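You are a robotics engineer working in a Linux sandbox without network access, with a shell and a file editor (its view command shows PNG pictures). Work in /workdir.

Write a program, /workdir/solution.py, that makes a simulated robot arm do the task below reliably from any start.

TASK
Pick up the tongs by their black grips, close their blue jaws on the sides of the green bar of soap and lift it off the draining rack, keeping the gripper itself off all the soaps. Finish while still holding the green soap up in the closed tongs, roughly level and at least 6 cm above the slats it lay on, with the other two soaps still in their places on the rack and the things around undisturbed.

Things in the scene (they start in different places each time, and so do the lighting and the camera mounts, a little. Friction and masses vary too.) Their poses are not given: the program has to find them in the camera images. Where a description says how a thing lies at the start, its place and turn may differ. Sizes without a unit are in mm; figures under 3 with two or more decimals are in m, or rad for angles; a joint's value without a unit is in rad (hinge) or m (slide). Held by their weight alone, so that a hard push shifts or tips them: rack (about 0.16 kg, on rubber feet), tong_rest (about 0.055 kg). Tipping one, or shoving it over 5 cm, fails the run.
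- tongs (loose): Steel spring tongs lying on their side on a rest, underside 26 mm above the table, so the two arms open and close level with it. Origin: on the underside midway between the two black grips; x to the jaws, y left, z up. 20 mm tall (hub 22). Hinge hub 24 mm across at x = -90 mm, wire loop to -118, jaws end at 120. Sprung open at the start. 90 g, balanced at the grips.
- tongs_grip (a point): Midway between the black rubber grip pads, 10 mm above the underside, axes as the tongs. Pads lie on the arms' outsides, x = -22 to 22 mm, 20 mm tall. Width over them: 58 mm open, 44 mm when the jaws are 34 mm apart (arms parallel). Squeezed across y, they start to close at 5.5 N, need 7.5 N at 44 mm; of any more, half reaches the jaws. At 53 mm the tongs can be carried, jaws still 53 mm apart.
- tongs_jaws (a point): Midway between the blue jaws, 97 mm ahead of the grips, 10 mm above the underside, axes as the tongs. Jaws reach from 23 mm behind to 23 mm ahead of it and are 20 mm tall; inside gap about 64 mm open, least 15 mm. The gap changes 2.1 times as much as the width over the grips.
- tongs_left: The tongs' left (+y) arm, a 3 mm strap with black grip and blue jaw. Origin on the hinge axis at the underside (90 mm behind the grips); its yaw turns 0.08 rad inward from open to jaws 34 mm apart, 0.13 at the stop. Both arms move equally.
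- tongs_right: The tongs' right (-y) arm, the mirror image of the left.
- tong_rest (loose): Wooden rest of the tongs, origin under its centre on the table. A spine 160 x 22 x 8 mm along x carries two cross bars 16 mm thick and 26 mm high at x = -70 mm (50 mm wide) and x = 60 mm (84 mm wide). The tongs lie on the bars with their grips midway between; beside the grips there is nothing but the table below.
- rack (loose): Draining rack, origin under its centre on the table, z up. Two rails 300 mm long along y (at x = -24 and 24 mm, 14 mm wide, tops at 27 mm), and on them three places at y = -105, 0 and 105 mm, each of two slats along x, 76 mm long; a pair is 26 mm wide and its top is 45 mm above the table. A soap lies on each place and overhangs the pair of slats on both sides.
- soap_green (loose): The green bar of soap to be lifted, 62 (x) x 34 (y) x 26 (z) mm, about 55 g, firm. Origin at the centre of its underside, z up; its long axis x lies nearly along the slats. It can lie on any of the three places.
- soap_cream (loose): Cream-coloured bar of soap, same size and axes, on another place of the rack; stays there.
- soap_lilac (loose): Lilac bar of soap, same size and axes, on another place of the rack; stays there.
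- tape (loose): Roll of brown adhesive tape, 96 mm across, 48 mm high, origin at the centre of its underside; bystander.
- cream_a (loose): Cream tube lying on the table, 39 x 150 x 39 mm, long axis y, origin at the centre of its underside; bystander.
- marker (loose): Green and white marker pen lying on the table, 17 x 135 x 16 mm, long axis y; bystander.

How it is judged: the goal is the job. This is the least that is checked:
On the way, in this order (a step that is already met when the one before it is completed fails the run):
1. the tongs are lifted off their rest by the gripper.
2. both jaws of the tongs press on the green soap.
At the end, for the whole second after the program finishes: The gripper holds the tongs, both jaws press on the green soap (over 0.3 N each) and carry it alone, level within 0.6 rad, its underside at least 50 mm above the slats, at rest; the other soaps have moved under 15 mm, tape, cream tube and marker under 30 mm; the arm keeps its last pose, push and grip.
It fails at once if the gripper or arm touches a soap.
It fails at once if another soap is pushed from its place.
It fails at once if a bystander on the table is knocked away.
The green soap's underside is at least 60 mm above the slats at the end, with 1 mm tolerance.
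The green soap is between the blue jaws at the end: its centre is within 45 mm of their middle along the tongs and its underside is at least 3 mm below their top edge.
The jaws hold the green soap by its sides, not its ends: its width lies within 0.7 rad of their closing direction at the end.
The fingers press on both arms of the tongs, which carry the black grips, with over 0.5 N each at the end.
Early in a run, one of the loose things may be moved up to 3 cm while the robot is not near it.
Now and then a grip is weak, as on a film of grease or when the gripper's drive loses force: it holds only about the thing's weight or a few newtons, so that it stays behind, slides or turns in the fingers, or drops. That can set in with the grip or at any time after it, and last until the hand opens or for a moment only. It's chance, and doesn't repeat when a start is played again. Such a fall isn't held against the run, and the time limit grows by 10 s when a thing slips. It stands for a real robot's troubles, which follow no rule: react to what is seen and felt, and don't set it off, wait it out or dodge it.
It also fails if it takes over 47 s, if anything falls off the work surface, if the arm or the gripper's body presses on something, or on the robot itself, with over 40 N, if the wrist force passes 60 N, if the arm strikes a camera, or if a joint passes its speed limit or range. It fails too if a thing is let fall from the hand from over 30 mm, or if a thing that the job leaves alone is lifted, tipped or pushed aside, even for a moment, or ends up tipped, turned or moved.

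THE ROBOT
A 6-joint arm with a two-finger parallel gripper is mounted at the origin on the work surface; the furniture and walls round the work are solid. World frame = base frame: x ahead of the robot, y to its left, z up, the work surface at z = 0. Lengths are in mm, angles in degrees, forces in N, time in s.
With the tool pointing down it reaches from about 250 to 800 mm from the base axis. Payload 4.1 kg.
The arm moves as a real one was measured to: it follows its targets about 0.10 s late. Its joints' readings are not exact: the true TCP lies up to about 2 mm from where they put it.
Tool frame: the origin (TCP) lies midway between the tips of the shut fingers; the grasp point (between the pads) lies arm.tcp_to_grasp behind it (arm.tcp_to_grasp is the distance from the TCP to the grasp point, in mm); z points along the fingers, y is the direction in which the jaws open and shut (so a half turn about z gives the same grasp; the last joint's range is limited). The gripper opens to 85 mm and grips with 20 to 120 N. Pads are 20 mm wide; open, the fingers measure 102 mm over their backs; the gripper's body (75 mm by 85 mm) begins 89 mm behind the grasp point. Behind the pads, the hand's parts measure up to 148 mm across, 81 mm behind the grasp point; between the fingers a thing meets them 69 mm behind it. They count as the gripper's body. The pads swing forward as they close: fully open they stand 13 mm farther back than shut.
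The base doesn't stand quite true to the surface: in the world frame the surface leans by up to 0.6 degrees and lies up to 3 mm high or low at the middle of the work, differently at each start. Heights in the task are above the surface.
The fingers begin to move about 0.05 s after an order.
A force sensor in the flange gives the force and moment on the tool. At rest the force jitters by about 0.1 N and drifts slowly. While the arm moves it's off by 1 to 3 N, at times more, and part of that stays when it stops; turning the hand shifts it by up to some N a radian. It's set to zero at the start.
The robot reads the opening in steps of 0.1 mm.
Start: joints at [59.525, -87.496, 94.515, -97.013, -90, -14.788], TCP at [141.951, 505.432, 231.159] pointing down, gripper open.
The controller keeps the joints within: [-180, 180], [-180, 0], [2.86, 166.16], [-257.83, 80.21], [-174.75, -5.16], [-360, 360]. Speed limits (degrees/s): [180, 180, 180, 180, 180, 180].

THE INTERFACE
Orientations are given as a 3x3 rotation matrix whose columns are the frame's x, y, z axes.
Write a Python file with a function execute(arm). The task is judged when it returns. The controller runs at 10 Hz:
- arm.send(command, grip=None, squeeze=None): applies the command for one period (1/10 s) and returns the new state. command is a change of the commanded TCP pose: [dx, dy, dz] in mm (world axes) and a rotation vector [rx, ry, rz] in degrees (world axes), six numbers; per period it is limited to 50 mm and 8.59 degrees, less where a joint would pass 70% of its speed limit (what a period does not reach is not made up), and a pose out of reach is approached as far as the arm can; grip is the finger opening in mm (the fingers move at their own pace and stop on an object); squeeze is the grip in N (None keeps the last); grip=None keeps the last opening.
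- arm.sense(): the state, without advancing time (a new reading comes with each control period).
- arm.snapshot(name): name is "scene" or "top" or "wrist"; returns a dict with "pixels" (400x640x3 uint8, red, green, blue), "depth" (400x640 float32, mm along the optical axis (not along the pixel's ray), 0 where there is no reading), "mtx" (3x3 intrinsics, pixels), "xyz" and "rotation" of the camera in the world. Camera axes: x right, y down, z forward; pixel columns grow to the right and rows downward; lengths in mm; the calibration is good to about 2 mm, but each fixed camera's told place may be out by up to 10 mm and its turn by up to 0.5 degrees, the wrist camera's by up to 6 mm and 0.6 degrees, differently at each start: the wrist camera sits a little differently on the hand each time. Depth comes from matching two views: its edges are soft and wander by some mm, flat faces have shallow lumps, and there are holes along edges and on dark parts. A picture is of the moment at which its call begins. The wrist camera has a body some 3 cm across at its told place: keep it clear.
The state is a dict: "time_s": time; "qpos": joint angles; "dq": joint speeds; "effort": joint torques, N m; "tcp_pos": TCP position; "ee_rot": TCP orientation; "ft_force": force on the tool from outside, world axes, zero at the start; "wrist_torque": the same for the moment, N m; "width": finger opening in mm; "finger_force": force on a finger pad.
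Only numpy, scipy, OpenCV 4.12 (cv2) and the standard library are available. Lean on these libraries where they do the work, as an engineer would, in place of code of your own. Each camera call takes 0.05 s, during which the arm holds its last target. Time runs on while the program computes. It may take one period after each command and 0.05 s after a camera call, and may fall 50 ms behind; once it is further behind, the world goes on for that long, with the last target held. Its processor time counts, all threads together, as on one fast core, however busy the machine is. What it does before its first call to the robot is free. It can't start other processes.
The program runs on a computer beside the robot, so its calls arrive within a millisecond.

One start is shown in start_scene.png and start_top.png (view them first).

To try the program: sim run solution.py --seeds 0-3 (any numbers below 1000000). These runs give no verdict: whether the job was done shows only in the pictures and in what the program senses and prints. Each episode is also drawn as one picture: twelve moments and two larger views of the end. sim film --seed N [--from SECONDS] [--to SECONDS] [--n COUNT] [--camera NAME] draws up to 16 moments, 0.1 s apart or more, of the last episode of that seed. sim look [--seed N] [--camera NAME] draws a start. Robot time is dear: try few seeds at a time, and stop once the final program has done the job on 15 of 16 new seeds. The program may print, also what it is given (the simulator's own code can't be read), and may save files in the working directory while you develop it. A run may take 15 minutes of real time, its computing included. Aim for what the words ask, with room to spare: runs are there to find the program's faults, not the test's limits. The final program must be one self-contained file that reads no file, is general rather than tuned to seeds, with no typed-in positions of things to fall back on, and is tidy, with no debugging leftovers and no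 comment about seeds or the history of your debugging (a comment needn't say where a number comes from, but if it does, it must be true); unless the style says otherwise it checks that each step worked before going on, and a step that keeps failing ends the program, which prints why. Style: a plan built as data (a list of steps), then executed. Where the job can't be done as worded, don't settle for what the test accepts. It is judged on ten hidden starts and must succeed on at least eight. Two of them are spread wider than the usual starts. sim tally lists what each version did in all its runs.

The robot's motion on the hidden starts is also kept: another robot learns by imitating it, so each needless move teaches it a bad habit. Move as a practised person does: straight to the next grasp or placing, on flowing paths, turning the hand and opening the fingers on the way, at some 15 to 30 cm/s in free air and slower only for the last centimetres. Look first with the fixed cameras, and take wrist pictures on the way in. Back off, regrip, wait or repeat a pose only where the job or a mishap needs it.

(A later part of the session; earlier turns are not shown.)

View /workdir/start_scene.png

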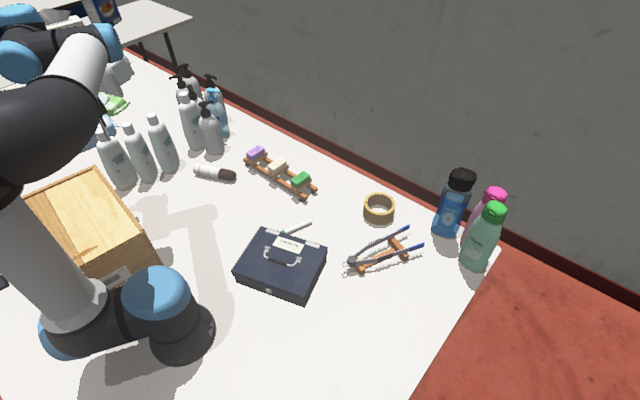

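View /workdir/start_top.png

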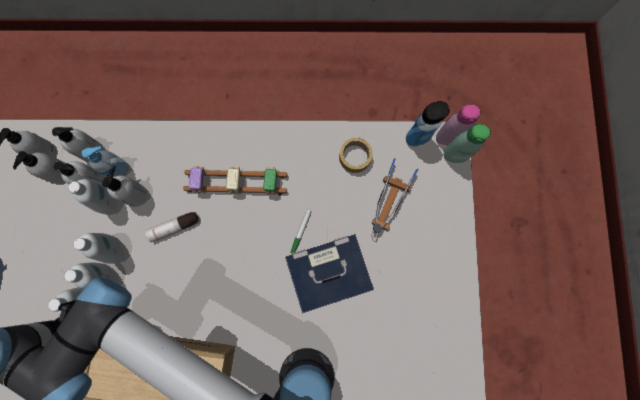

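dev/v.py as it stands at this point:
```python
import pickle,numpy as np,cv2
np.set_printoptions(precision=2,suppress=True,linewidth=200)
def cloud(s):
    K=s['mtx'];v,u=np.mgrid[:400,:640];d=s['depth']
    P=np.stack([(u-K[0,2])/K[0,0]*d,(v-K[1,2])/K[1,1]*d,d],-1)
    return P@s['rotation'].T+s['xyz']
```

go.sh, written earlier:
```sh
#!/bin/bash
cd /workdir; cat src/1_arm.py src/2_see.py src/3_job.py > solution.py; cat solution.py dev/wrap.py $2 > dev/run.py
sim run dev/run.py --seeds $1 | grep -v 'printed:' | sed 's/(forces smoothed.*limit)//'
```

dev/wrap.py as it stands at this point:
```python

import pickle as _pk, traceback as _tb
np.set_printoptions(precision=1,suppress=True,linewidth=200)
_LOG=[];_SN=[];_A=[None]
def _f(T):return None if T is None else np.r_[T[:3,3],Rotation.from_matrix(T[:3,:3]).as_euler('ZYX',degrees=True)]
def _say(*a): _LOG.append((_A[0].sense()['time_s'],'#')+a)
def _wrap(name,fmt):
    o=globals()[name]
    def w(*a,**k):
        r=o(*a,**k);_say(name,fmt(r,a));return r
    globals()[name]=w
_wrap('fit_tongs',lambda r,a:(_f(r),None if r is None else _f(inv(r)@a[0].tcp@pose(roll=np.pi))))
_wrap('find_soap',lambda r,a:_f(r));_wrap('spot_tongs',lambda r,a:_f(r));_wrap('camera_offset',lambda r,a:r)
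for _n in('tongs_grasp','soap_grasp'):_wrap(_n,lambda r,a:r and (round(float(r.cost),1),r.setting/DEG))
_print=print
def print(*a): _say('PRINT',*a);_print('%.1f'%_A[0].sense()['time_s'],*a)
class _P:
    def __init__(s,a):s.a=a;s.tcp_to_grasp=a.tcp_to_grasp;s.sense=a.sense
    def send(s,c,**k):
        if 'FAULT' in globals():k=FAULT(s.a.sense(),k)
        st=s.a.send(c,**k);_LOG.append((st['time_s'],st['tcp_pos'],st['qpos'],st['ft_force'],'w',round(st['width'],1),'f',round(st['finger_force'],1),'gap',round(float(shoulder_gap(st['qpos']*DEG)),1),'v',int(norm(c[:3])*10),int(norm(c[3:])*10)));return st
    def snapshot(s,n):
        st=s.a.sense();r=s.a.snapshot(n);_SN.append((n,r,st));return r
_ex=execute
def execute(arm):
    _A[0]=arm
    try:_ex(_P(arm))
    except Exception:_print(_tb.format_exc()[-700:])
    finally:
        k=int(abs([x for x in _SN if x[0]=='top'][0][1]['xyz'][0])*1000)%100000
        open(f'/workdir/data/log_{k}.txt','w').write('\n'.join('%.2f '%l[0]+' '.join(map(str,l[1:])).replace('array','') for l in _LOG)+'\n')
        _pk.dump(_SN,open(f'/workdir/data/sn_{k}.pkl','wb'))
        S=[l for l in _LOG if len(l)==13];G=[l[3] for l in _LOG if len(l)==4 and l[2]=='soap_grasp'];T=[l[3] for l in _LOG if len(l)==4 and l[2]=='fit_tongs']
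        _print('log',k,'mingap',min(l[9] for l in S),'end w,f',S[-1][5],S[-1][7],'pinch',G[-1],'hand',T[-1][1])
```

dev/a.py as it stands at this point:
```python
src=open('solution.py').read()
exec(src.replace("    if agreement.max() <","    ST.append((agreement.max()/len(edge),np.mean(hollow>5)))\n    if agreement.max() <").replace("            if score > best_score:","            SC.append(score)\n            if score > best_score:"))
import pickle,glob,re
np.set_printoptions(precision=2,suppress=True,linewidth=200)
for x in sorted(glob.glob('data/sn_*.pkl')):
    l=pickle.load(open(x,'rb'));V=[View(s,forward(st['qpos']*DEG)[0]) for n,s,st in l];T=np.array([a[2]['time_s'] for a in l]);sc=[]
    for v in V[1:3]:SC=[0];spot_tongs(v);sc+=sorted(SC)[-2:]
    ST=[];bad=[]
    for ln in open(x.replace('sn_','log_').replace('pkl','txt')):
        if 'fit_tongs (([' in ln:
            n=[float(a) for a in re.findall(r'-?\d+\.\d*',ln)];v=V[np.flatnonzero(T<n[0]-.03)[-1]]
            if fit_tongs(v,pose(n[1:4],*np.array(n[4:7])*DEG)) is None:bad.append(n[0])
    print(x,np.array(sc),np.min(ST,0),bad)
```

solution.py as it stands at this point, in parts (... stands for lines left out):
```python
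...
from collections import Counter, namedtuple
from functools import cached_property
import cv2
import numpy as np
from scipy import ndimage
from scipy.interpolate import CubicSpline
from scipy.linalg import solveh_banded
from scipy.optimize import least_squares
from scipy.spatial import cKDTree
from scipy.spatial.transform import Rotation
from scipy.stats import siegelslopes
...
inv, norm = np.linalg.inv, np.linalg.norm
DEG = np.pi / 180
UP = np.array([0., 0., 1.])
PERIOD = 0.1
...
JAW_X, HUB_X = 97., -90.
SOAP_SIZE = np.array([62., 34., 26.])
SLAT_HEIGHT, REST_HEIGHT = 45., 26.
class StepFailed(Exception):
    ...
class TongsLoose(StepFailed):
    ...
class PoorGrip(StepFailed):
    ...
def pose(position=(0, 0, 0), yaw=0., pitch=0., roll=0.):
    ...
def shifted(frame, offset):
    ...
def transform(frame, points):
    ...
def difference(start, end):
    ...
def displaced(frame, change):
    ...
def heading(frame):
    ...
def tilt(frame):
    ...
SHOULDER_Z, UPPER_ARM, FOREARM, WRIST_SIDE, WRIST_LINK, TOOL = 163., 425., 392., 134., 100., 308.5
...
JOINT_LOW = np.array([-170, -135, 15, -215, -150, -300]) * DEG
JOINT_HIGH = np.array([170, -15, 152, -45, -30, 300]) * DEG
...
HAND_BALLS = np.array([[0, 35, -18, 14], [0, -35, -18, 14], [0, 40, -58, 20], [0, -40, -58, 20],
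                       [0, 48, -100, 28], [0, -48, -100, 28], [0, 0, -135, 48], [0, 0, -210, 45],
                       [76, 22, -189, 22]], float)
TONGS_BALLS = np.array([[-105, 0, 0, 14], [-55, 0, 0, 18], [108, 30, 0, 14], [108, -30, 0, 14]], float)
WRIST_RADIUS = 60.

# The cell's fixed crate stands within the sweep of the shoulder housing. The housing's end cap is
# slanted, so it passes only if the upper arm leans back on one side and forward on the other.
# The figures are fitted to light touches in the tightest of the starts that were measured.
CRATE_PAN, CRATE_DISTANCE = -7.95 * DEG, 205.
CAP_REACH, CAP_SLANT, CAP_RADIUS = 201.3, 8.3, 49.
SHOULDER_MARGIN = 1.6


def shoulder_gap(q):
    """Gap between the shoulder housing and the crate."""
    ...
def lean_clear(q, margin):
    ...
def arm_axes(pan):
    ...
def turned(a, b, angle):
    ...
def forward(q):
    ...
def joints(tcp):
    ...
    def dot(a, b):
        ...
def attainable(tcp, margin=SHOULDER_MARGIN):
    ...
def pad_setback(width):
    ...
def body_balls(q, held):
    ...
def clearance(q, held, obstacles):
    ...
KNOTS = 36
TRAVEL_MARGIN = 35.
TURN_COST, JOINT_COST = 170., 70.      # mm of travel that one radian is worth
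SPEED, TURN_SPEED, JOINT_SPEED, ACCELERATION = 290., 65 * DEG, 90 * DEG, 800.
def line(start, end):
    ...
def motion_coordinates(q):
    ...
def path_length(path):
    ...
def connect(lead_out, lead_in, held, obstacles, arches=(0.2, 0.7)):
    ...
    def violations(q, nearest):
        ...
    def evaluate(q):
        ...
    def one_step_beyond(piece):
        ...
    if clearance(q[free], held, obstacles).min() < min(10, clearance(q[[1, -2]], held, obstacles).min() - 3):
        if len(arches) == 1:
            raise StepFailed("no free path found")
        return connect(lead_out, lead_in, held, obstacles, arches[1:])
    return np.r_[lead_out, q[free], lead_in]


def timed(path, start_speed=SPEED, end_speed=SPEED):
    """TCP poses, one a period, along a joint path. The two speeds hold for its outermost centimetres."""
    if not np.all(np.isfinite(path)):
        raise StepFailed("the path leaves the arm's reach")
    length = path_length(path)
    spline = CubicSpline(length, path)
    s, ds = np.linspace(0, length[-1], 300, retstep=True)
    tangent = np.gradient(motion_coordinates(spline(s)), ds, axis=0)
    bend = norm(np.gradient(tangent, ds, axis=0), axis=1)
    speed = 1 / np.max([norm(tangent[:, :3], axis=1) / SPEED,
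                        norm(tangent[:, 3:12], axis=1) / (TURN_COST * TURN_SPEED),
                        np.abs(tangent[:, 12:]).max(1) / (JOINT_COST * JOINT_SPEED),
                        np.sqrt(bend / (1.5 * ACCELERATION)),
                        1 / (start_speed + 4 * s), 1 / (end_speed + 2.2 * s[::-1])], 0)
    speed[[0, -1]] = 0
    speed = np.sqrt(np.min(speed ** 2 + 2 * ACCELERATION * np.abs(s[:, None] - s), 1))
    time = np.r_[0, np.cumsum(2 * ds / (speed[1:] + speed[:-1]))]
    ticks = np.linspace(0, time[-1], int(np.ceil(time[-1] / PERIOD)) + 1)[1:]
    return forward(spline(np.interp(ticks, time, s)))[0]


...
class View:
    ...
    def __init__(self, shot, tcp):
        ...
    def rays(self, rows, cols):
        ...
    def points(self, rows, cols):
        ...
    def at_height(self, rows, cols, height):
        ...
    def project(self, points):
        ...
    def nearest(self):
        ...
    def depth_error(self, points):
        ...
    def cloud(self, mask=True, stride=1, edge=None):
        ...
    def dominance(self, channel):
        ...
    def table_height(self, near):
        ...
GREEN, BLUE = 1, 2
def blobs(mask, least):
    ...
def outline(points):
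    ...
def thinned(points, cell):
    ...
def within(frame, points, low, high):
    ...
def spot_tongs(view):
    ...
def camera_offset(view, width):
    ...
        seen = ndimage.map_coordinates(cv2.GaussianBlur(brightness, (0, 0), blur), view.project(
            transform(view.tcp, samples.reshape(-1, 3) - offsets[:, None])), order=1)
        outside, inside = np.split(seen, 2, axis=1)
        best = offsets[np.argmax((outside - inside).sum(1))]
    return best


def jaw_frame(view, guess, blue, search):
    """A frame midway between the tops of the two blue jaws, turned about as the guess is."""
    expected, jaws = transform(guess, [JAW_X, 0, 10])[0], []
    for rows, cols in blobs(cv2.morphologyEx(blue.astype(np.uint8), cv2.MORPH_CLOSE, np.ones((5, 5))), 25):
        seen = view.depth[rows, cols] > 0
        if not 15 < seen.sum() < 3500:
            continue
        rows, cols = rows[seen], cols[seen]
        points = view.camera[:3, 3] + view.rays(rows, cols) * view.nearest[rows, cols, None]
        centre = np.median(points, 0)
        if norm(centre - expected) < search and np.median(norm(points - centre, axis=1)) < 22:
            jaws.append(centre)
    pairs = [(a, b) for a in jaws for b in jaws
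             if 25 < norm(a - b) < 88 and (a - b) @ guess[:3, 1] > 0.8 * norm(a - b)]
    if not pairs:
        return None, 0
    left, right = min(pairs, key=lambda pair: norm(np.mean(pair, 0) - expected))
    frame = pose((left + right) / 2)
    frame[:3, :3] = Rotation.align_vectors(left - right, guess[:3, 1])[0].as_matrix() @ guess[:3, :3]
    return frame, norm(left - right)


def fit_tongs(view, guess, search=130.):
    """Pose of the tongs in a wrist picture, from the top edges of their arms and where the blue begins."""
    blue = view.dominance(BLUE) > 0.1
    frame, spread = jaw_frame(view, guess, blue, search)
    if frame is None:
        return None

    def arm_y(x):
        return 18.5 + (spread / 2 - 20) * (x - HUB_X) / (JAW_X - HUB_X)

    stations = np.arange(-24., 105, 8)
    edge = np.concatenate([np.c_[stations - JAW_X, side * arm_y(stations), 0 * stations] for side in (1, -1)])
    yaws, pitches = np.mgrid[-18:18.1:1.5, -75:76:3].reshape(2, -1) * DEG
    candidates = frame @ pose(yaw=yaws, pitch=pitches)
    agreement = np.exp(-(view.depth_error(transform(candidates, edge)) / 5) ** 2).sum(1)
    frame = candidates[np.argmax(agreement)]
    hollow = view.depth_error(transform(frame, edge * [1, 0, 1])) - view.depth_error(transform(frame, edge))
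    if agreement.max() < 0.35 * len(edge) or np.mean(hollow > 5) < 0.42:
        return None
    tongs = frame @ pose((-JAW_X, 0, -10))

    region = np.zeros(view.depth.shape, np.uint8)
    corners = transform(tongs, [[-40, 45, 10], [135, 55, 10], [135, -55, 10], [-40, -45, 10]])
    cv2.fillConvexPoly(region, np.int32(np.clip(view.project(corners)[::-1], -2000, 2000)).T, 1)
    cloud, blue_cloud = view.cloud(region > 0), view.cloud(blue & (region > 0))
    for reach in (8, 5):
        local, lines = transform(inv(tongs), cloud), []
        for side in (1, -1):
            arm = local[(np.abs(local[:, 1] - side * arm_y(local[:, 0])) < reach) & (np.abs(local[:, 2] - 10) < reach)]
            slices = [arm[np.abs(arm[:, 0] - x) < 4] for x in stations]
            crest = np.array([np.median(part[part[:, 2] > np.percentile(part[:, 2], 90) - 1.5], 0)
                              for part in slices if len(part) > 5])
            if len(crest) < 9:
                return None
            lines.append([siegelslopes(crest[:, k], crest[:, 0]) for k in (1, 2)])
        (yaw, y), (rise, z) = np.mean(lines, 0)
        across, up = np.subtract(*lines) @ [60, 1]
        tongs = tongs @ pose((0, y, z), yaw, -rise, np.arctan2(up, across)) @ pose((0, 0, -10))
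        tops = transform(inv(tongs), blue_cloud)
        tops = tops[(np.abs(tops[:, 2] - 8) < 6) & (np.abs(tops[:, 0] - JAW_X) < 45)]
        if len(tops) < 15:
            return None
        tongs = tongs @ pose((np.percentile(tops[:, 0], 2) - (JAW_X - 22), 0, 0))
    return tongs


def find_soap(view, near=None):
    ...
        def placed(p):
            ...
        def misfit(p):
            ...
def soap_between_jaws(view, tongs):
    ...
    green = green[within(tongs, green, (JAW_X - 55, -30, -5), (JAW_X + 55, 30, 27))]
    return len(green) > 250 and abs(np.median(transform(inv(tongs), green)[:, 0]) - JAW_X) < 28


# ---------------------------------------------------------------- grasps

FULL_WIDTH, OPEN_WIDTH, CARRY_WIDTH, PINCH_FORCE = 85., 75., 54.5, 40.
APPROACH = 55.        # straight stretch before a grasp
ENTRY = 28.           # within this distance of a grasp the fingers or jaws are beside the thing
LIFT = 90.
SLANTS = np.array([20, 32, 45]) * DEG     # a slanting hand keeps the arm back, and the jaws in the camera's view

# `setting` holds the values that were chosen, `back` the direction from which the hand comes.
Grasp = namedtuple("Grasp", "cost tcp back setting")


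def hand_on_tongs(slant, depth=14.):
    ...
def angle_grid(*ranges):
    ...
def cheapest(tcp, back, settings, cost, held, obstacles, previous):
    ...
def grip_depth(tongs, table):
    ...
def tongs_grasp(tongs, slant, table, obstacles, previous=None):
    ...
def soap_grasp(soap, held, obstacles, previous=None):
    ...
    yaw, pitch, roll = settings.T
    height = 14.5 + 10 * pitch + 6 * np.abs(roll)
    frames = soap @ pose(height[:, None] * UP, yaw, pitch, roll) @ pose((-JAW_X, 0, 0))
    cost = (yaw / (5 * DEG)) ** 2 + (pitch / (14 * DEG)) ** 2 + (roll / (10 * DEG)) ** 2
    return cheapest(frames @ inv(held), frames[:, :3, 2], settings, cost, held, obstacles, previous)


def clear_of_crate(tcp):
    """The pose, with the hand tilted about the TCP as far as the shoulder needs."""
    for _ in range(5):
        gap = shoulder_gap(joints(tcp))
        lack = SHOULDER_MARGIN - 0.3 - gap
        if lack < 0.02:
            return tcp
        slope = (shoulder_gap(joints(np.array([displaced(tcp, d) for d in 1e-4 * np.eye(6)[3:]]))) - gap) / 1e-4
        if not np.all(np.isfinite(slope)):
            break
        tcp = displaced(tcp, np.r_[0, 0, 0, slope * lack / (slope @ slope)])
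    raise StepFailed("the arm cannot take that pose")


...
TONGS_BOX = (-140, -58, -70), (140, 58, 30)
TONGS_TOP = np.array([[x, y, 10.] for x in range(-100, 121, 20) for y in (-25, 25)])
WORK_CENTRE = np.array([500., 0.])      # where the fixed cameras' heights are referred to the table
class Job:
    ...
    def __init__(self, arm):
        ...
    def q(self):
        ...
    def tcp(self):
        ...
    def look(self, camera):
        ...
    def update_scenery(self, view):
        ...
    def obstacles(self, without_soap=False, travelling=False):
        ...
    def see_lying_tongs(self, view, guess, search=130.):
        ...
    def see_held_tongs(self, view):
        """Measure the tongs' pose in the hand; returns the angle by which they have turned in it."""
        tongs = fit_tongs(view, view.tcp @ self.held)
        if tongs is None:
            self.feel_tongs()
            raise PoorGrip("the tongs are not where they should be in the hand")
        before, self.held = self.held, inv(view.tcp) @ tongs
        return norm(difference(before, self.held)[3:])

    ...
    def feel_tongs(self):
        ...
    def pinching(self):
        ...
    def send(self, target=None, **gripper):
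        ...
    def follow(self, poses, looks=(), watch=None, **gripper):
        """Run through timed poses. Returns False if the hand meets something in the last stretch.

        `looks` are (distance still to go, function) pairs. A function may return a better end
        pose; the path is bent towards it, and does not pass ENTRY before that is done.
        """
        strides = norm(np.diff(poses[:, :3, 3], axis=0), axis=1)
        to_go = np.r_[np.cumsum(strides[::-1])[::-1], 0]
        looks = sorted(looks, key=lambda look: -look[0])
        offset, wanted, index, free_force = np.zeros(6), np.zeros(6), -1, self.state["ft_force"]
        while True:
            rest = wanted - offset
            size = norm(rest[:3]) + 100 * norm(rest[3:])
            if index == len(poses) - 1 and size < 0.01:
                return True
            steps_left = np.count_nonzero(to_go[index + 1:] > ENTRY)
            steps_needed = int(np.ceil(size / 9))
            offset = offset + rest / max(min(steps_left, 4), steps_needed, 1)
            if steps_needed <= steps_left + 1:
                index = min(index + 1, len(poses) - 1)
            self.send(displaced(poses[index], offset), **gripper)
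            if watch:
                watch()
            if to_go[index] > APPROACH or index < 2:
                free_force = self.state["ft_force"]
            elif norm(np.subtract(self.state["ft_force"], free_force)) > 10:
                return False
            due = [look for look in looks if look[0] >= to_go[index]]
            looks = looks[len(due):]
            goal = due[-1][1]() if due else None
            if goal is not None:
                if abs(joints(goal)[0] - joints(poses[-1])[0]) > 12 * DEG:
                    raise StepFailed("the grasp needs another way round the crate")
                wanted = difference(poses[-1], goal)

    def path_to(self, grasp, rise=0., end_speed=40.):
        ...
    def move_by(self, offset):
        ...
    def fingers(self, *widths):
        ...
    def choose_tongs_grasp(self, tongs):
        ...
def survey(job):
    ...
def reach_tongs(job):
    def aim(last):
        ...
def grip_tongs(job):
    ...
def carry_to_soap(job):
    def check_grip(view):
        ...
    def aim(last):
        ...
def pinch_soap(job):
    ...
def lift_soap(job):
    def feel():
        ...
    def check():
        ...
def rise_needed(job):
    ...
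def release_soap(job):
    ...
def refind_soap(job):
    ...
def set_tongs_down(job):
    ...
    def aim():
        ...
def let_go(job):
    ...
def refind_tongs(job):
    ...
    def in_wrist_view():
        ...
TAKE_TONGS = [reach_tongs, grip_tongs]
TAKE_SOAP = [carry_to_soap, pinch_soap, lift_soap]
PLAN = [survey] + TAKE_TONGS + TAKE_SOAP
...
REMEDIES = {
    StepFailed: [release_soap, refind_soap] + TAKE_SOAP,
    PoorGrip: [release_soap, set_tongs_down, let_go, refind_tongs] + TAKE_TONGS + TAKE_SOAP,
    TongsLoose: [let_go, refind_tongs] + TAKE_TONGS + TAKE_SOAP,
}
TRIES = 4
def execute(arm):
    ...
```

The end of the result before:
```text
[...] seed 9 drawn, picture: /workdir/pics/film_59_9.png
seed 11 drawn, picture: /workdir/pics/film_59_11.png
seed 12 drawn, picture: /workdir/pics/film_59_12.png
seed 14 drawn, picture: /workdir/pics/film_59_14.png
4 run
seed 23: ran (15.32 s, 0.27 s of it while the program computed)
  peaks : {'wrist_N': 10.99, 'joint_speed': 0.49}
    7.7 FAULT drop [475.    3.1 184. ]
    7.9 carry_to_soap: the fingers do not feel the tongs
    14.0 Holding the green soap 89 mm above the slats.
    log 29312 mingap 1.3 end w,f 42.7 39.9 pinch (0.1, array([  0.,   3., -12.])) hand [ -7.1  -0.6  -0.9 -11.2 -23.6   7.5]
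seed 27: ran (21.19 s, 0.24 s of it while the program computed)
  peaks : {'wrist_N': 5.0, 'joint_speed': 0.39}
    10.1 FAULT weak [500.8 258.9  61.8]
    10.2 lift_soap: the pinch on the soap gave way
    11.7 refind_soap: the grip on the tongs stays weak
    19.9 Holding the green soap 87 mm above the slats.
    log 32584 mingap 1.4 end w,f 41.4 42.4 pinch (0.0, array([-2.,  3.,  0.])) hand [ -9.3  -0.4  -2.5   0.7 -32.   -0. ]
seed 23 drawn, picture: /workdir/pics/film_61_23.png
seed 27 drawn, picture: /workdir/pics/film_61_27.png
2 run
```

```bash
cd /workdir; sim film --seed 14 --from 8.6 --to 10.8 --n 12 --camera wrist; cp $(ls -t pics/part_* | head -1) pics/m.png; sed -n '/^# -* the steps of the job/,$p' solution.py; awk 'length>120' solution.py; grep -n -i 'seed\|debug' solution.py
```

View /workdir/pics/m.png

```text
picture: /workdir/pics/part_3_14.png
# ---------------------------------------------------------------- the steps of the job

def survey(job):
    views = [job.look("top"), job.look("scene")]
    for view in views:
        job.update_scenery(view)
        job.tongs = spot_tongs(view) if job.tongs is None else job.tongs
        job.soap = find_soap(view) if job.soap is None else job.soap
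    if job.tongs is None or job.soap is None:
        raise StepFailed("the fixed cameras do not show the " + ("tongs" if job.tongs is None else "green soap"))
    job.tongs[2, 3] = REST_HEIGHT + 10
    points = views[0].cloud(stride=4)
    job.table_points = points[np.abs(points[:, 2]) < 9] * [1, 1, 0]


def reach_tongs(job):
    def aim(last):
        if not job.see_lying_tongs(job.look("wrist"), job.tongs):
            if last and not sightings:
                raise TongsLoose("the wrist camera does not show the tongs")
            return None
        sightings.append(job.tongs)
        job.grasp = tongs_grasp(job.tongs, job.grasp.setting[1], job.table, job.obstacles(), job.grasp)
        if job.grasp is None:
            raise TongsLoose("the tongs need another grasp")
        return job.grasp.tcp

    sightings = []
    job.grasp = job.choose_tongs_grasp(job.tongs)
    width = OPEN_WIDTH if abs(job.grasp.setting[0]) < 7 * DEG else FULL_WIDTH
    if not job.follow(job.path_to(job.grasp), [(125, lambda: aim(False)), (60, lambda: aim(True))], grip=width):
        raise TongsLoose("the fingers met something on the way to the grips")
    if job.rest is None:
        job.rest = job.tongs


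def grip_tongs(job):
    job.fingers(CARRY_WIDTH, CARRY_WIDTH)
    job.held = inv(hand_on_tongs(job.grasp.setting[1], grip_depth(job.tongs, job.table)))
    job.lifts_tried = 0
    view = job.look("top")
    job.update_scenery(view)
    soap = find_soap(view)
    job.soap = job.soap if soap is None else soap
    job.fingers(CARRY_WIDTH)
    job.feel_tongs()


def carry_to_soap(job):
    def check_grip(view):
        job.see_held_tongs(view)
        bearing = transform(inv(job.held), [10, 0, -pad_setback(CARRY_WIDTH)])[0]
        slant = np.arctan2(job.held[2, 0], job.held[0, 0])
        if abs(bearing[0] - 3) > 15 or bearing[2] - 20 * np.sin(slant) > 1 or not 5 * DEG < slant < 56 * DEG:
            raise PoorGrip("the tongs have slipped too far in the fingers")

    def aim(last):
        view = job.look("wrist")
        check_grip(view)
        soap = find_soap(view, job.soap)
        if soap is None:
            if last and not sightings:
                raise StepFailed("the wrist camera does not show the green soap")
            soap = job.soap
        else:
            sightings.append(soap)
        job.soap = soap
        job.update_scenery(view)
        if not sightings:
            return None
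        job.grasp = soap_grasp(soap, job.held, job.obstacles(without_soap=True), job.grasp)
        if job.grasp is None:
            raise PoorGrip("the jaws cannot reach the soap with this grip")
        return job.grasp.tcp

    sightings = []
    job.grasp = soap_grasp(job.soap, job.held, job.obstacles(without_soap=True))
    if job.grasp is None:
        raise PoorGrip("the jaws cannot reach the soap with this grip")
    looks = [(125, lambda: aim(False)), (APPROACH, lambda: aim(True))]
    if not job.follow(job.path_to(job.grasp, rise_needed(job)), looks, job.feel_tongs):
        raise StepFailed("the tongs met something on the way to the soap")


def pinch_soap(job):
    view = job.look("wrist")
    if job.see_held_tongs(view) > 4 * DEG or not soap_between_jaws(view, view.tcp @ job.held):
        raise StepFailed("the soap is not between the jaws")
    job.fingers(51, 46, 42, 30)
    for _ in range(3):
        if job.pinching():
            job.pinched = job.target @ job.held
            return
        job.send()
    job.feel_tongs()
    if job.state["finger_force"] < 0.4 * PINCH_FORCE:
        raise PoorGrip("the fingers are too weak to close the tongs")
    raise StepFailed("the jaws did not close on the soap's sides")


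def lift_soap(job):
    def feel():
        job.feel_tongs()
        if not job.pinching():
            raise StepFailed("the pinch on the soap gave way")

    def check():
        view = job.look("wrist")
        turn = job.see_held_tongs(view)
        if not soap_between_jaws(view, view.tcp @ job.held):
            raise StepFailed("the soap has left the jaws")
        if turn > 7 * DEG:
            raise StepFailed("the tongs turn in the fingers under the soap's weight")

    job.lifts_tried += 1
    slats = max(job.soap[2, 3], SLAT_HEIGHT - 5)
    top = shifted(job.target, (slats + LIFT - job.soap[2, 3]) * UP)
    job.follow(timed(line(job.target, top), 50), [(LIFT - 25, check)], feel)
    job.send()
    feel()
    check()
    soap = job.tcp @ job.held @ inv(job.pinched) @ job.soap
    if soap[2, 3] - slats < 72:
        raise StepFailed("the soap is not high enough")
    print(f"Holding the green soap {soap[2, 3] - slats:.0f} mm above the slats.")


# ---------------------------------------------------------------- remedies after a mishap

def rise_needed(job):
    """Straight lift that frees tongs which still lie where they were taken."""
    return 35. if norm(difference(job.tongs, job.target @ job.held)[:3]) < 20 else 0.


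def release_soap(job):
    """Put a lifted soap back, open the jaws and draw them clear."""
    pinched, job.pinched = job.pinched, None
    if pinched is not None:
        view = job.look("wrist")
        tongs = fit_tongs(view, view.tcp @ job.held)
        if tongs is not None:
            job.held = inv(view.tcp) @ tongs
        if job.pinching() or soap_between_jaws(view, view.tcp @ job.held):
            level = pinched @ inv(job.held)
            goal = level if attainable(level) else job.grasp.tcp
            job.follow(timed(line(job.target, goal), end_speed=40), watch=job.feel_tongs)
    job.fingers(48, CARRY_WIDTH, CARRY_WIDTH)
    job.feel_tongs()
    tongs = job.target @ job.held
    jaws = transform(inv(job.soap) @ tongs, [JAW_X, 0, 0])[0]
    if norm(jaws[:2]) < 70 and jaws[2] < APPROACH + 10:
        job.move_by((APPROACH + 20 - jaws[2]) * tongs[:3, 2])


def refind_soap(job):
    view = job.look("wrist")
    job.see_held_tongs(view)
    job.update_scenery(view)
    for camera in ("wrist", "top", "scene"):
        soap = find_soap(view if camera == "wrist" else job.look(camera))
        if soap is not None:
            job.soap = soap
            break
    else:
        raise StepFailed("no camera shows the green soap lying flat")
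    if job.lifts_tried >= 2 or job.state["width"] > CARRY_WIDTH + 1.5:
        raise PoorGrip("the grip on the tongs stays weak")


def set_tongs_down(job):
    """Lay the tongs on the nearest free patch of table, or on their rest."""
    def aim():
        if np.array_equal(place.setting, job.rest):
            return None
        return shifted(place.tcp, (job.look("wrist").table_height(place.tcp[:3, 3]) - job.table) * UP)

    grasp = job.choose_tongs_grasp(job.rest)
    spots = thinned(job.table_points, 35)
    spots = spots[norm(spots[:, :2] - job.target[:2, 3], axis=1) < 320] + (job.table + 11) * UP
    places = np.concatenate([pose(spots, np.full(len(spots), heading(job.soap) + yaw * DEG))
                             for yaw in (-50, -25, 0, 25, 50)])
    places = places[attainable(places @ hand_on_tongs(grasp.setting[1]), SHOULDER_MARGIN + 1)]
    footprint = [[x, y, 0] for x in range(-130, 131, 13) for y in range(-60, 61, 15)]
    bare = cKDTree(job.table_points[:, :2]).query(transform(places, footprint)[..., :2], distance_upper_bound=12)[0]
    places = np.r_[places[np.isfinite(bare).all(1)], [job.rest]]
    tcp = places @ inv(job.held)
    fingertips = transform(tcp, [[x, 0, -pad_setback(CARRY_WIDTH)] for x in (-10, 10)])[..., 2].min(1)
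    tcp = shifted(tcp, np.maximum(job.table + 4 - fingertips, 0)[:, None] * UP)
    cost = 5 * norm(joints(tcp) - job.q, axis=1)
    place = cheapest(tcp, places[:, :3, 2], places, cost, None, job.obstacles(), None)
    if place is None:
        raise PoorGrip("there is nowhere to lay the tongs down")
    job.follow(job.path_to(place, rise_needed(job), end_speed=20), [(APPROACH, aim)], job.feel_tongs)


def let_go(job):
    """Open the hand and draw it clear of what lies below."""
    if job.held is not None:
        job.tongs = job.tcp @ job.held
        job.held = job.pinched = None
        job.fingers(OPEN_WIDTH, OPEN_WIDTH, OPEN_WIDTH)
    top = min(job.tongs[2, 3], 60) + APPROACH
    if job.target[2, 3] < top - 5:
        job.move_by((top - job.target[2, 3]) * UP)


def refind_tongs(job):
    """Look for the tongs from where the hand is, then with the fixed cameras, then from higher up."""
    def in_wrist_view():
        view = job.look("wrist")
        soap = find_soap(view)
        job.soap = job.soap if soap is None else soap
        return any(job.see_lying_tongs(view, pose(job.tongs[:3, 3] * [1, 1, 0], heading(job.tongs) + yaw * DEG), 330)
                   for yaw in (0, 50, -50, 100, -100, 150, -150))

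    if in_wrist_view():
        return
    for camera in ("top", "scene"):
        view = job.look(camera)
        tongs = spot_tongs(view)
        if tongs is not None and norm(difference(tongs, job.tongs)[:2]) > 15:
            job.tongs = tongs
            job.update_scenery(view)
            return
    offsets = np.mgrid[-160:161:40, -160:161:40, 170:171].reshape(3, -1).T
    lookouts = pose(job.tongs[:3, 3] * [1, 1, 0] + offsets, np.full(len(offsets), heading(job.tongs)),
                    -SLANTS[0], np.pi)
    lookout = cheapest(lookouts, 0 * offsets, offsets, norm(offsets, axis=1), None, job.obstacles(), None)
    if lookout:
        job.follow(timed(connect(joints(job.target)[None], joints(lookout.tcp)[None], None, job.obstacles())))
    if not in_wrist_view():
        raise TongsLoose("no camera shows the tongs")


# ---------------------------------------------------------------- the plan

TAKE_TONGS = [reach_tongs, grip_tongs]
TAKE_SOAP = [carry_to_soap, pinch_soap, lift_soap]
PLAN = [survey] + TAKE_TONGS + TAKE_SOAP

# What is left to do after each kind of failure.
REMEDIES = {
    StepFailed: [release_soap, refind_soap] + TAKE_SOAP,
    PoorGrip: [release_soap, set_tongs_down, let_go, refind_tongs] + TAKE_TONGS + TAKE_SOAP,
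    TongsLoose: [let_go, refind_tongs] + TAKE_TONGS + TAKE_SOAP,
}
TRIES = 4


def execute(arm):
    job, steps, failures = Job(arm), list(PLAN), Counter()
    while steps:
        step = steps.pop(0)
        try:
            step(job)
        except StepFailed as failure:
            failures[step] += 1
            print(f"{step.__name__}: {failure}")
            if failures[step] == TRIES:
                print(f"Giving up: {step.__name__} has failed {TRIES} times.")
                return
            if step is survey:
                steps = list(PLAN)
            else:
                steps = list(REMEDIES[TongsLoose if job.held is None else type(failure)])
```

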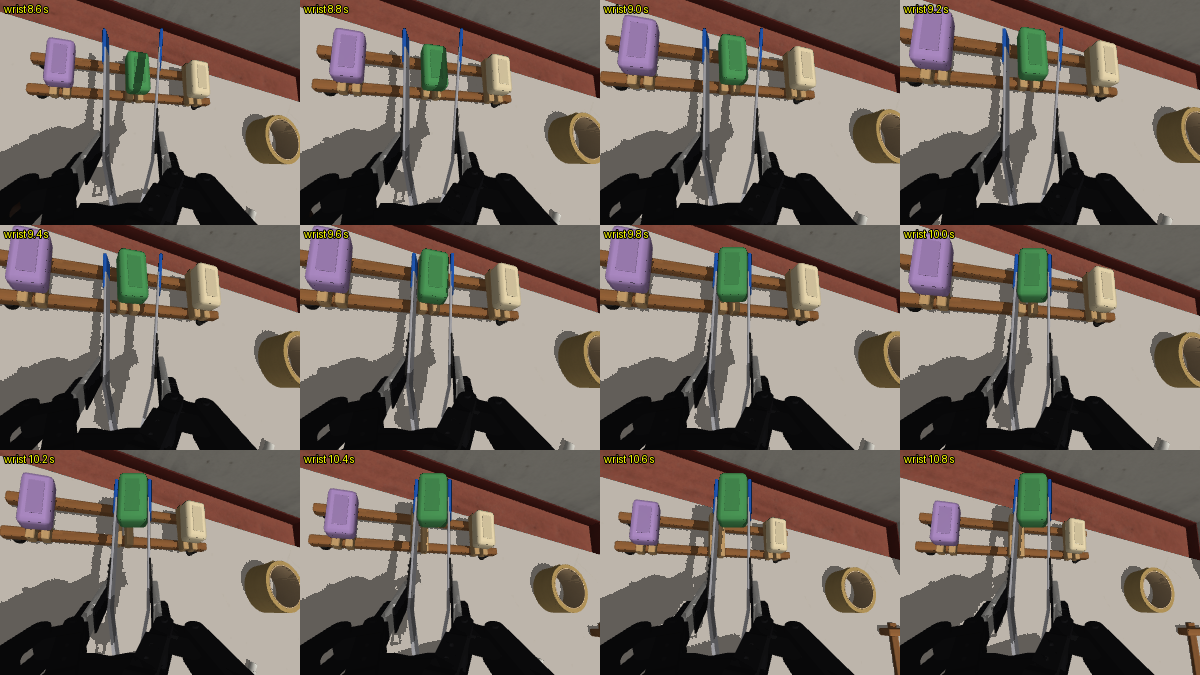

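```bash
cd /workdir; python3 - <<'E'
def rep(s,a,b):
    assert a in s,a
    return s.replace(a,b)
s=open('src/1_arm.py').read()
s=rep(s,"# The figures are fitted to light touches in the tightest of the starts that were measured.\n","")
s=rep(s,"def timed(",'''def distances_to_go(poses):
    strides = norm(np.diff(poses[:, :3, 3], axis=0), axis=1)
    return np.r_[np.cumsum(strides[::-1])[::-1], 0]


def timed(''')
open('src/1_arm.py','w').write(s)
s=open('src/3_job.py').read()
s=rep(s,'''        strides = norm(np.diff(poses[:, :3, 3], axis=0), axis=1)
        to_go = np.r_[np.cumsum(strides[::-1])[::-1], 0]
''',"        to_go = distances_to_go(poses)\n")
s=rep(s,"returns the angle by which they have turned in it.","returns how far they have turned between the pads.")
s=rep(s,"return norm(difference(before, self.held)[3:])","return abs(difference(before, self.held)[4])")
s=rep(s,'''        if soap is None:
            if last and not sightings:
                raise StepFailed("the wrist camera does not show the green soap")
            soap = job.soap
        else:
            sightings.append(soap)
        job.soap = soap
        job.update_scenery(view)
        if not sightings:
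            return None
        job.grasp = soap_grasp(soap,''','''        if soap is not None:
            job.soap = soap
            sightings.append(soap)
        if not sightings:
            if last:
                raise StepFailed("the wrist camera does not show the green soap")
            return None
        job.update_scenery(view)
        job.grasp = soap_grasp(job.soap,''')
s=rep(s,'''    looks = [(125, lambda: aim(False)), (APPROACH, lambda: aim(True))]
    if not job.follow(job.path_to(job.grasp, rise_needed(job)), looks, job.feel_tongs):''','''    poses = job.path_to(job.grasp, rise_needed(job))
    looks = [(FIRST_LOOK, lambda: aim(False)), (APPROACH, lambda: aim(True))]
    lifted = distances_to_go(poses)[0] - 35
    if lifted > FIRST_LOOK:
        looks.append((lifted, lambda: check_grip(job.look("wrist"))))
    if not job.follow(poses, looks, job.feel_tongs):''')
s=rep(s,'''    if not job.follow(job.path_to(job.grasp), [(125, lambda: aim(False)), (60, lambda: aim(True))], grip=width):''','''    looks = [(FIRST_LOOK, lambda: aim(False)), (APPROACH + 5, lambda: aim(True))]
    if not job.follow(job.path_to(job.grasp), looks, grip=width):''')
s=rep(s,"APPROACH = 55.  ","FIRST_LOOK = 125.     # distance before a grasp at which the wrist camera first looks at it\nAPPROACH = 55.  ")
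s=rep(s,"LIFT = 90.\n","LIFT, FINAL_ROLL = 90., 10 * DEG\n")
s=rep(s,'''    top = shifted(job.target, (slats + LIFT - job.soap[2, 3]) * UP)
    job.follow(timed(line(job.target, top), 50), [(LIFT - 25, check)], feel)
''','''    poses = timed(lift_path(job.target, job.held, slats + LIFT - job.soap[2, 3], job.obstacles(without_soap=True)), 50)
    job.follow(poses, [(distances_to_go(poses)[0] - 22, check)], feel)
''')
s=rep(s,"def clear_of_crate",'''def lift_path(start, held, height, obstacles):
    """Joint path straight up; once above the other soaps, rolled jaws swing level about the wrist."""
    tongs = start @ held
    roll = np.arcsin(tongs[2, 1])
    excess = roll - np.clip(roll, -FINAL_ROLL, FINAL_ROLL)
    shares, wrist = np.linspace(0, 1, 12), pose((0, 0, -TOOL))
    turns = np.outer(np.maximum(shares - 0.3, 0) ** 2 / 0.7 ** 2, -excess * tongs[:3, 0])
    poses = np.array([displaced(start @ wrist, np.r_[0, 0, 0, turn]) for turn in turns]) @ inv(wrist)
    jaws = transform(poses @ held, [JAW_X, 0, 0])[:, 0, 2]
    poses = shifted(poses, np.outer(jaws[0] + shares * height - jaws, UP))
    if attainable(poses, SHOULDER_MARGIN - 0.3).all() and clearance(joints(poses[6:]), held, obstacles).min() > 15:
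        return joints(poses)
    return line(start, shifted(start, height * UP))


def clear_of_crate''')
open('src/3_job.py','w').write(s)
s=open('dev/wrap.py').read()
s=rep(s,"'hand',T[-1][1]","'tongs',T[-1][0][3:]")
open('dev/wrap.py','w').write(s)
E
cat src/*.py > solution.py; python3 -m pyflakes solution.py;  awk 'length>120' solution.py; bash dev/go.sh 14,26
```

```text
seed 14: ran (12.22 s, 0.12 s of it while the program computed)
  peaks : {'wrist_N': 5.02, 'joint_speed': 0.49}
    10.9 Holding the green soap 90 mm above the slats.
    log 20772 mingap 1.3 end w,f 41.9 41.0 pinch (0.6, array([ -6. ,   3. , -19.5])) tongs [ 5.6  0.9 -9.7]
seed 26: ran (10.37 s, 0.07 s of it while the program computed)
  peaks : {'wrist_N': 6.24, 'joint_speed': 0.45}
    9.1 Holding the green soap 87 mm above the slats.
    log 28897 mingap 1.4 end w,f 41.9 41.3 pinch (0.2, array([ -2.,  12., -12.])) tongs [  1.   11.8 -11. ]
seed 14 drawn, picture: /workdir/pics/film_63_14.png
seed 26 drawn, picture: /workdir/pics/film_63_26.png
2 run
```

```bash
cd /workdir; md5sum solution.py; sim run solution.py --seeds 1000-1007 | grep -v 'printed:' | sed 's/(forces smoothed.*limit)//'
```

```text
e7be51f33dc22c416ff2559478d01a71  solution.py
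seed 1000: ran (10.8 s)
  peaks : {'wrist_N': 6.13, 'joint_speed': 0.49}
    Holding the green soap 87 mm above the slats.
seed 1001: ran (11.4 s)
  peaks : {'wrist_N': 5.02, 'joint_speed': 0.36}
    Holding the green soap 86 mm above the slats.
seed 1002: ran (21.1 s)
  peaks : {'wrist_N': 5.49, 'joint_speed': 0.5}
    carry_to_soap: the tongs are not where they should be in the hand
    carry_to_soap: the tongs are not where they should be in the hand
    carry_to_soap: the tongs are not where they should be in the hand
    carry_to_soap: the tongs are not where they should be in the hand
    Giving up: carry_to_soap has failed 4 times.
seed 1003: ran (10.4 s)
  peaks : {'wrist_N': 5.79, 'joint_speed': 0.49}
    Holding the green soap 86 mm above the slats.
seed 1004: ran (11.0 s, 0.1 s of it while the program computed)
  peaks : {'wrist_N': 5.01, 'joint_speed': 0.48}
    Holding the green soap 86 mm above the slats.
seed 1005: ran (10.7 s)
  peaks : {'wrist_N': 5.5, 'joint_speed': 0.48}
    Holding the green soap 87 mm above the slats.
seed 1006: ran (12.1 s)
  peaks : {'wrist_N': 5.01, 'joint_speed': 0.42}
    Holding the green soap 88 mm above the slats.
seed 1007: ran (13.1 s)
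  peaks : {'wrist_N': 4.17, 'joint_speed': 0.37}
    Holding the green soap 87 mm above the slats.
seed 1000 drawn, picture: /workdir/pics/film_71_1000.png
seed 1001 drawn, picture: /workdir/pics/film_71_1001.png
seed 1002 drawn, picture: /workdir/pics/film_71_1002.png
seed 1003 drawn, picture: /workdir/pics/film_71_1003.png
seed 1004 drawn, picture: /workdir/pics/film_71_1004.png
seed 1005 drawn, picture: /workdir/pics/film_71_1005.png
seed 1006 drawn, picture: /workdir/pics/film_71_1006.png
seed 1007 drawn, picture: /workdir/pics/film_71_1007.png
8 run
```

```bash
cd /workdir; bash dev/go.sh 1002 > /tmp/o; cat /tmp/o; k=$(grep -o 'log [0-9]*' /tmp/o | cut -c5-); grep 'fit_tongs\|PRINT' data/log_$k.txt | head -12; cat > dev/a.py <<E
from v import *
L=pickle.load(open('data/sn_$k.pkl','rb'))[4:7:2];rows=[]
for l in L:
    p=l[1]['pixels'];f=p.astype(float);o=f[...,:2].max(2);b=(f[...,2]-o)/(f[...,2]+o+20);h=cv2.cvtColor(p,cv2.COLOR_RGB2HSV)[...,0]
    rows.append(np.hstack([p[...,::-1],cv2.applyColorMap(np.clip(b*600,0,255).astype('u1'),cv2.COLORMAP_TURBO)]));print(np.bincount(h[b>.1],minlength=125)[98:122])
cv2.imwrite('pics/m.png',np.vstack(rows))
E
python3 dev/a.py
```

View /workdir/pics/m.png

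```text
seed 1002: ran (22.64 s, 0.39 s of it while the program computed)
  peaks : {'wrist_N': 4.06, 'joint_speed': 0.5}
    6.2 carry_to_soap: the tongs are not where they should be in the hand
    10.5 carry_to_soap: the tongs are not where they should be in the hand
    21.3 Holding the green soap 87 mm above the slats.
    log 50616 mingap 1.4 end w,f 41.3 41.8 pinch (0.1, array([-3.,  3., -9.])) tongs [-7.4  2.4 -9.7]
seed 1002 drawn, picture: /workdir/pics/film_72_1002.png
1 run
3.88 # fit_tongs (([ 489.1, -279.1,   38.8,  -25.9,    0.7,   -0.2]), ([ -3.2,  56.2,  40.7,  11.1, -14.9,  -1.4]))
4.42 # fit_tongs (([ 487.8, -279.8,   37.3,  -25.9,    1.3,    0. ]), ([  0.4,   6.5,  52.8,   1.9, -42.4,  -0.7]))
6.19 # fit_tongs (None, None)
6.19 # PRINT carry_to_soap: the tongs are not where they should be in the hand
8.51 # fit_tongs (([ 483.4, -277.9,   37.2,  -26.3,    1.5,   -0.3]), ([  0.3,  -0.2,  53.5,   0.1, -46.6,   0.4]))
8.71 # fit_tongs (([ 482.6, -277.4,   37.2,  -26.4,    1.1,   -0. ]), ([  1.3,   0. ,  56. ,   0.6, -46.1,  -0. ]))
8.86 # fit_tongs (([ 484.1, -278.5,   37.1,  -26.2,    1.2,   -0.2]), ([ -0.8,   0.1,  51. ,   0.1, -46.3,   0.2]))
10.46 # fit_tongs (None, None)
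10.46 # PRINT carry_to_soap: the tongs are not where they should be in the hand
14.54 # fit_tongs (([557.5, -85.4,  10. ,  21.9,   1.7,   0.1]), ([ -3.4,   0.4,  61.4,  -0.1, -46.7,  -0.2]))
14.74 # fit_tongs (([557.3, -85.4,  10.1,  21.6,   1.3,  -0.4]), ([ -3.1,  -0.2,  63.8,  -0.4, -46.4,   0.6]))
14.89 # fit_tongs (([557.7, -85.1,   9.9,  21.4,   1.6,  -0. ]), ([ -3.7,   0. ,  58.8,   0.2, -46.6,  -0.1]))
[  16  359 1405 2161 1645  453   68   33   10   25   34   97  128  118   43   61   69   62   47    9    3    1  266    0]
[  13  336 1381 2067 1395  322   61   56   31   47  158  196  161  103   32   48   47   68   50    6    0    2  280    0]
```

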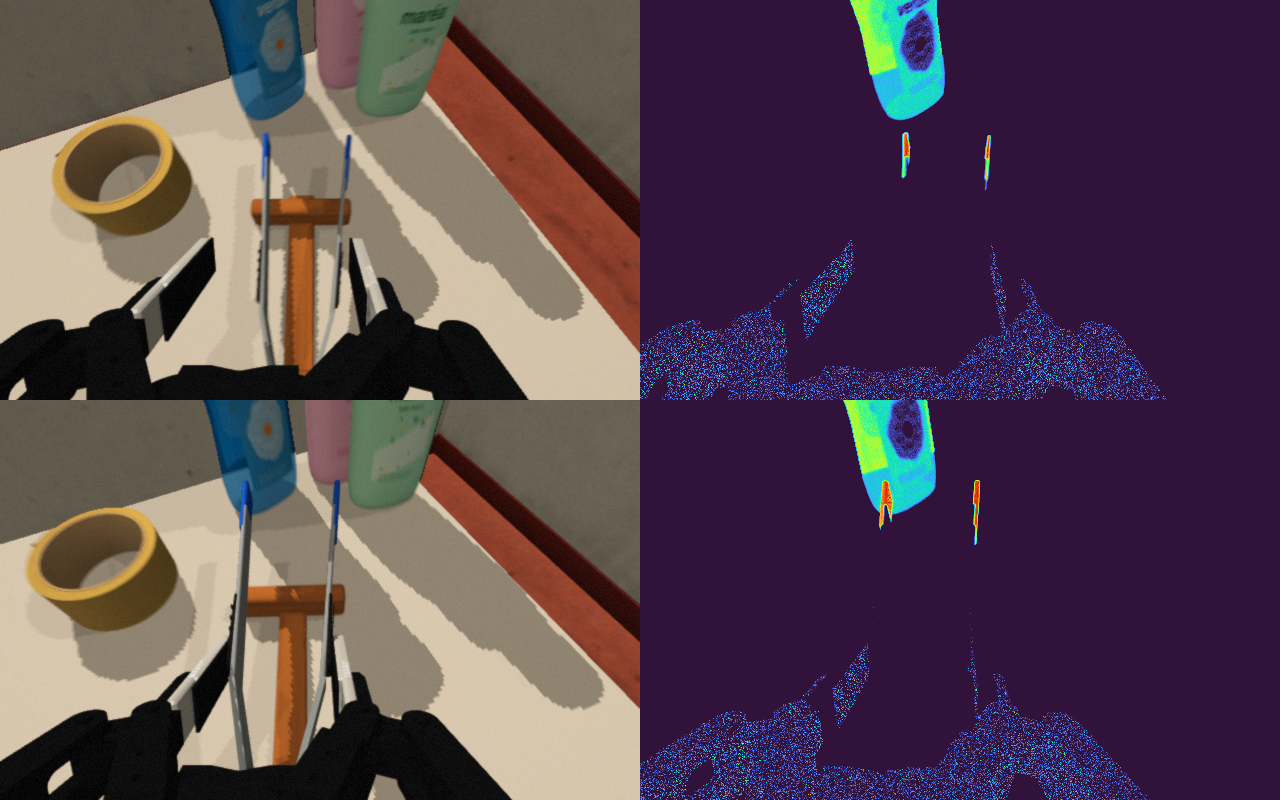

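```bash
cd /workdir; cp solution.py /tmp/old.py; python3 - <<'E'
def rep(s,a,b):
    assert a in s,a
    return s.replace(a,b)
s=open('src/2_see.py').read()
s=rep(s,"def jaw_frame(",'''def jaw_blue(view):
    """Pixels of the jaws' own blue, parted from anything blue that lies behind them."""
    hue, _, value = cv2.split(cv2.cvtColor(view.pixels, cv2.COLOR_RGB2HSV))
    in_front = view.nearest - cv2.erode(view.nearest, np.ones((13, 13), np.uint8)) < 30
    return (view.dominance(BLUE) > 0.1) & (hue > 105) & (value > 30) & in_front


def jaw_frame(''')
s=rep(s,"    blue = view.dominance(BLUE) > 0.1\n","    blue = jaw_blue(view)\n")
open('src/2_see.py','w').write(s)
E
cat src/*.py > solution.py; python3 -m pyflakes solution.py
cat > dev/a.py <<'E'
exec(open('solution.py').read());O={};exec(open('/tmp/old.py').read(),O)
import pickle,glob,re
np.set_printoptions(precision=1,suppress=True,linewidth=200)
for x in sorted(glob.glob('data/sn_*.pkl')):
    l=pickle.load(open(x,'rb'));V=[View(s,forward(st['qpos']*DEG)[0]) for n,s,st in l];T=np.array([a[2]['time_s'] for a in l]);D=[];bad=[];H=[]
    for ln in open(x.replace('sn_','log_').replace('pkl','txt')):
        if 'fit_tongs' not in ln:continue
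        n=[float(a) for a in re.findall(r'-?\d+\.\d*',ln)];v=V[np.flatnonzero(T<n[0]-.03)[-1]]
        if len(n)==1:
            if '50616' in x:print('   was None, now',fit_tongs(v,v.tcp@inv(hand_on_tongs(45*DEG))) is not None)
            continue
        g=pose(n[1:4],*np.array(n[4:7])*DEG);a=fit_tongs(v,g);b=O['fit_tongs'](v,g)
        if a is None or b is None:bad.append((n[0],a is None));continue
        D.append(abs(difference(a,b))*[1,1,1,57,57,57])
        r,c=np.nonzero((v.dominance(BLUE)>.1)&(v.depth>0));m=within(a,v.points(r,c),(70,-45,0),(125,45,15));H.append(np.percentile(cv2.cvtColor(v.pixels,cv2.COLOR_RGB2HSV)[r[m],c[m]],10,axis=0))
    print(x,len(D),np.max(D,0),np.min(H,0),bad)
E
python3 dev/a.py; sim run solution.py --seeds 1002
```

```text
data/sn_12082.pkl 10 [0.  0.  0.  0.  0.  0.1] [108. 106.  61.] []
data/sn_20772.pkl 8 [0.  0.1 0.1 0.4 0.1 0.1] [109.  76.  69.] []
data/sn_21276.pkl 7 [0.1 0.1 0.1 0.2 0.1 0.2] [108.  133.7  49. ] []
data/sn_21334.pkl 7 [0.1 0.3 0.1 0.8 0.1 0.1] [109.   66.7  60.5] []
data/sn_24445.pkl 3 [0. 0. 0. 0. 0. 0.] [111.  102.1  44. ] []
data/sn_27061.pkl 9 [0.1 0.2 0.1 0.2 0.2 0.1] [109.  76.  71.] []
data/sn_28897.pkl 7 [0.1 0.1 0.2 0.1 0.2 0.2] [109.  89.  52.] []
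data/sn_29312.pkl 10 [0.2 0.2 0.1 0.2 0.2 0.4] [107.  110.7  80. ] []
data/sn_31113.pkl 3 [0.  0.  0.1 0.  0.1 0. ] [110.  62.  58.] []
data/sn_31355.pkl 3 [0.  0.  0.1 0.1 0.  0. ] [109.  102.3  39. ] []
data/sn_32584.pkl 15 [0.1 0.1 0.6 0.5 0.4 0.2] [109.  116.2  54. ] []
data/sn_37164.pkl 7 [0.  0.1 0.  0.3 0.1 0.1] [109.  81.  73.] []
data/sn_39610.pkl 12 [0.4 0.1 0.3 0.2 0.3 0.1] [108.   98.8  31. ] []
data/sn_42478.pkl 13 [0.1 0.2 0.  0.4 0.1 0.2] [108.  142.6  43. ] []
data/sn_43157.pkl 3 [0.  0.  0.1 0.1 0.  0. ] [109.  147.2  50. ] []
data/sn_43212.pkl 3 [0.  0.  0.  0.1 0.  0. ] [108.  132.1  63.5] []
data/sn_43637.pkl 3 [0.  0.1 0.  0.  0.  0.1] [109. 124.  41.] []
data/sn_49796.pkl 9 [0. 0. 0. 0. 0. 0.] [108. 104.  62.] []
data/sn_50093.pkl 3 [0. 0. 0. 0. 0. 0.] [108.  132.7  60. ] []
   was None, now True
   was None, now True
data/sn_50616.pkl 14 [0.1 0.3 0.2 0.5 0.1 0.7] [108.  73.  62.] []
data/sn_56715.pkl 16 [0.1 0.1 0.1 0.8 0.4 0.1] [107. 141.  41.] []
data/sn_59387.pkl 7 [0.2 0.2 0.3 1.  0.3 0.2] [107.  126.6  78. ] []
data/sn_62614.pkl 13 [0.1 0.1 0.1 0.2 0.1 0.1] [108.  121.7  48. ] []
seed 1002: ran (12.4 s)
  peaks (forces smoothed over 0.04 s; joint_speed as a share of its limit): {'wrist_N': 3.34, 'joint_speed': 0.5}
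  printed:
    Holding the green soap 88 mm above the slats.
seed 1002 drawn, picture: /workdir/pics/film_73_1002.png
1 run
```

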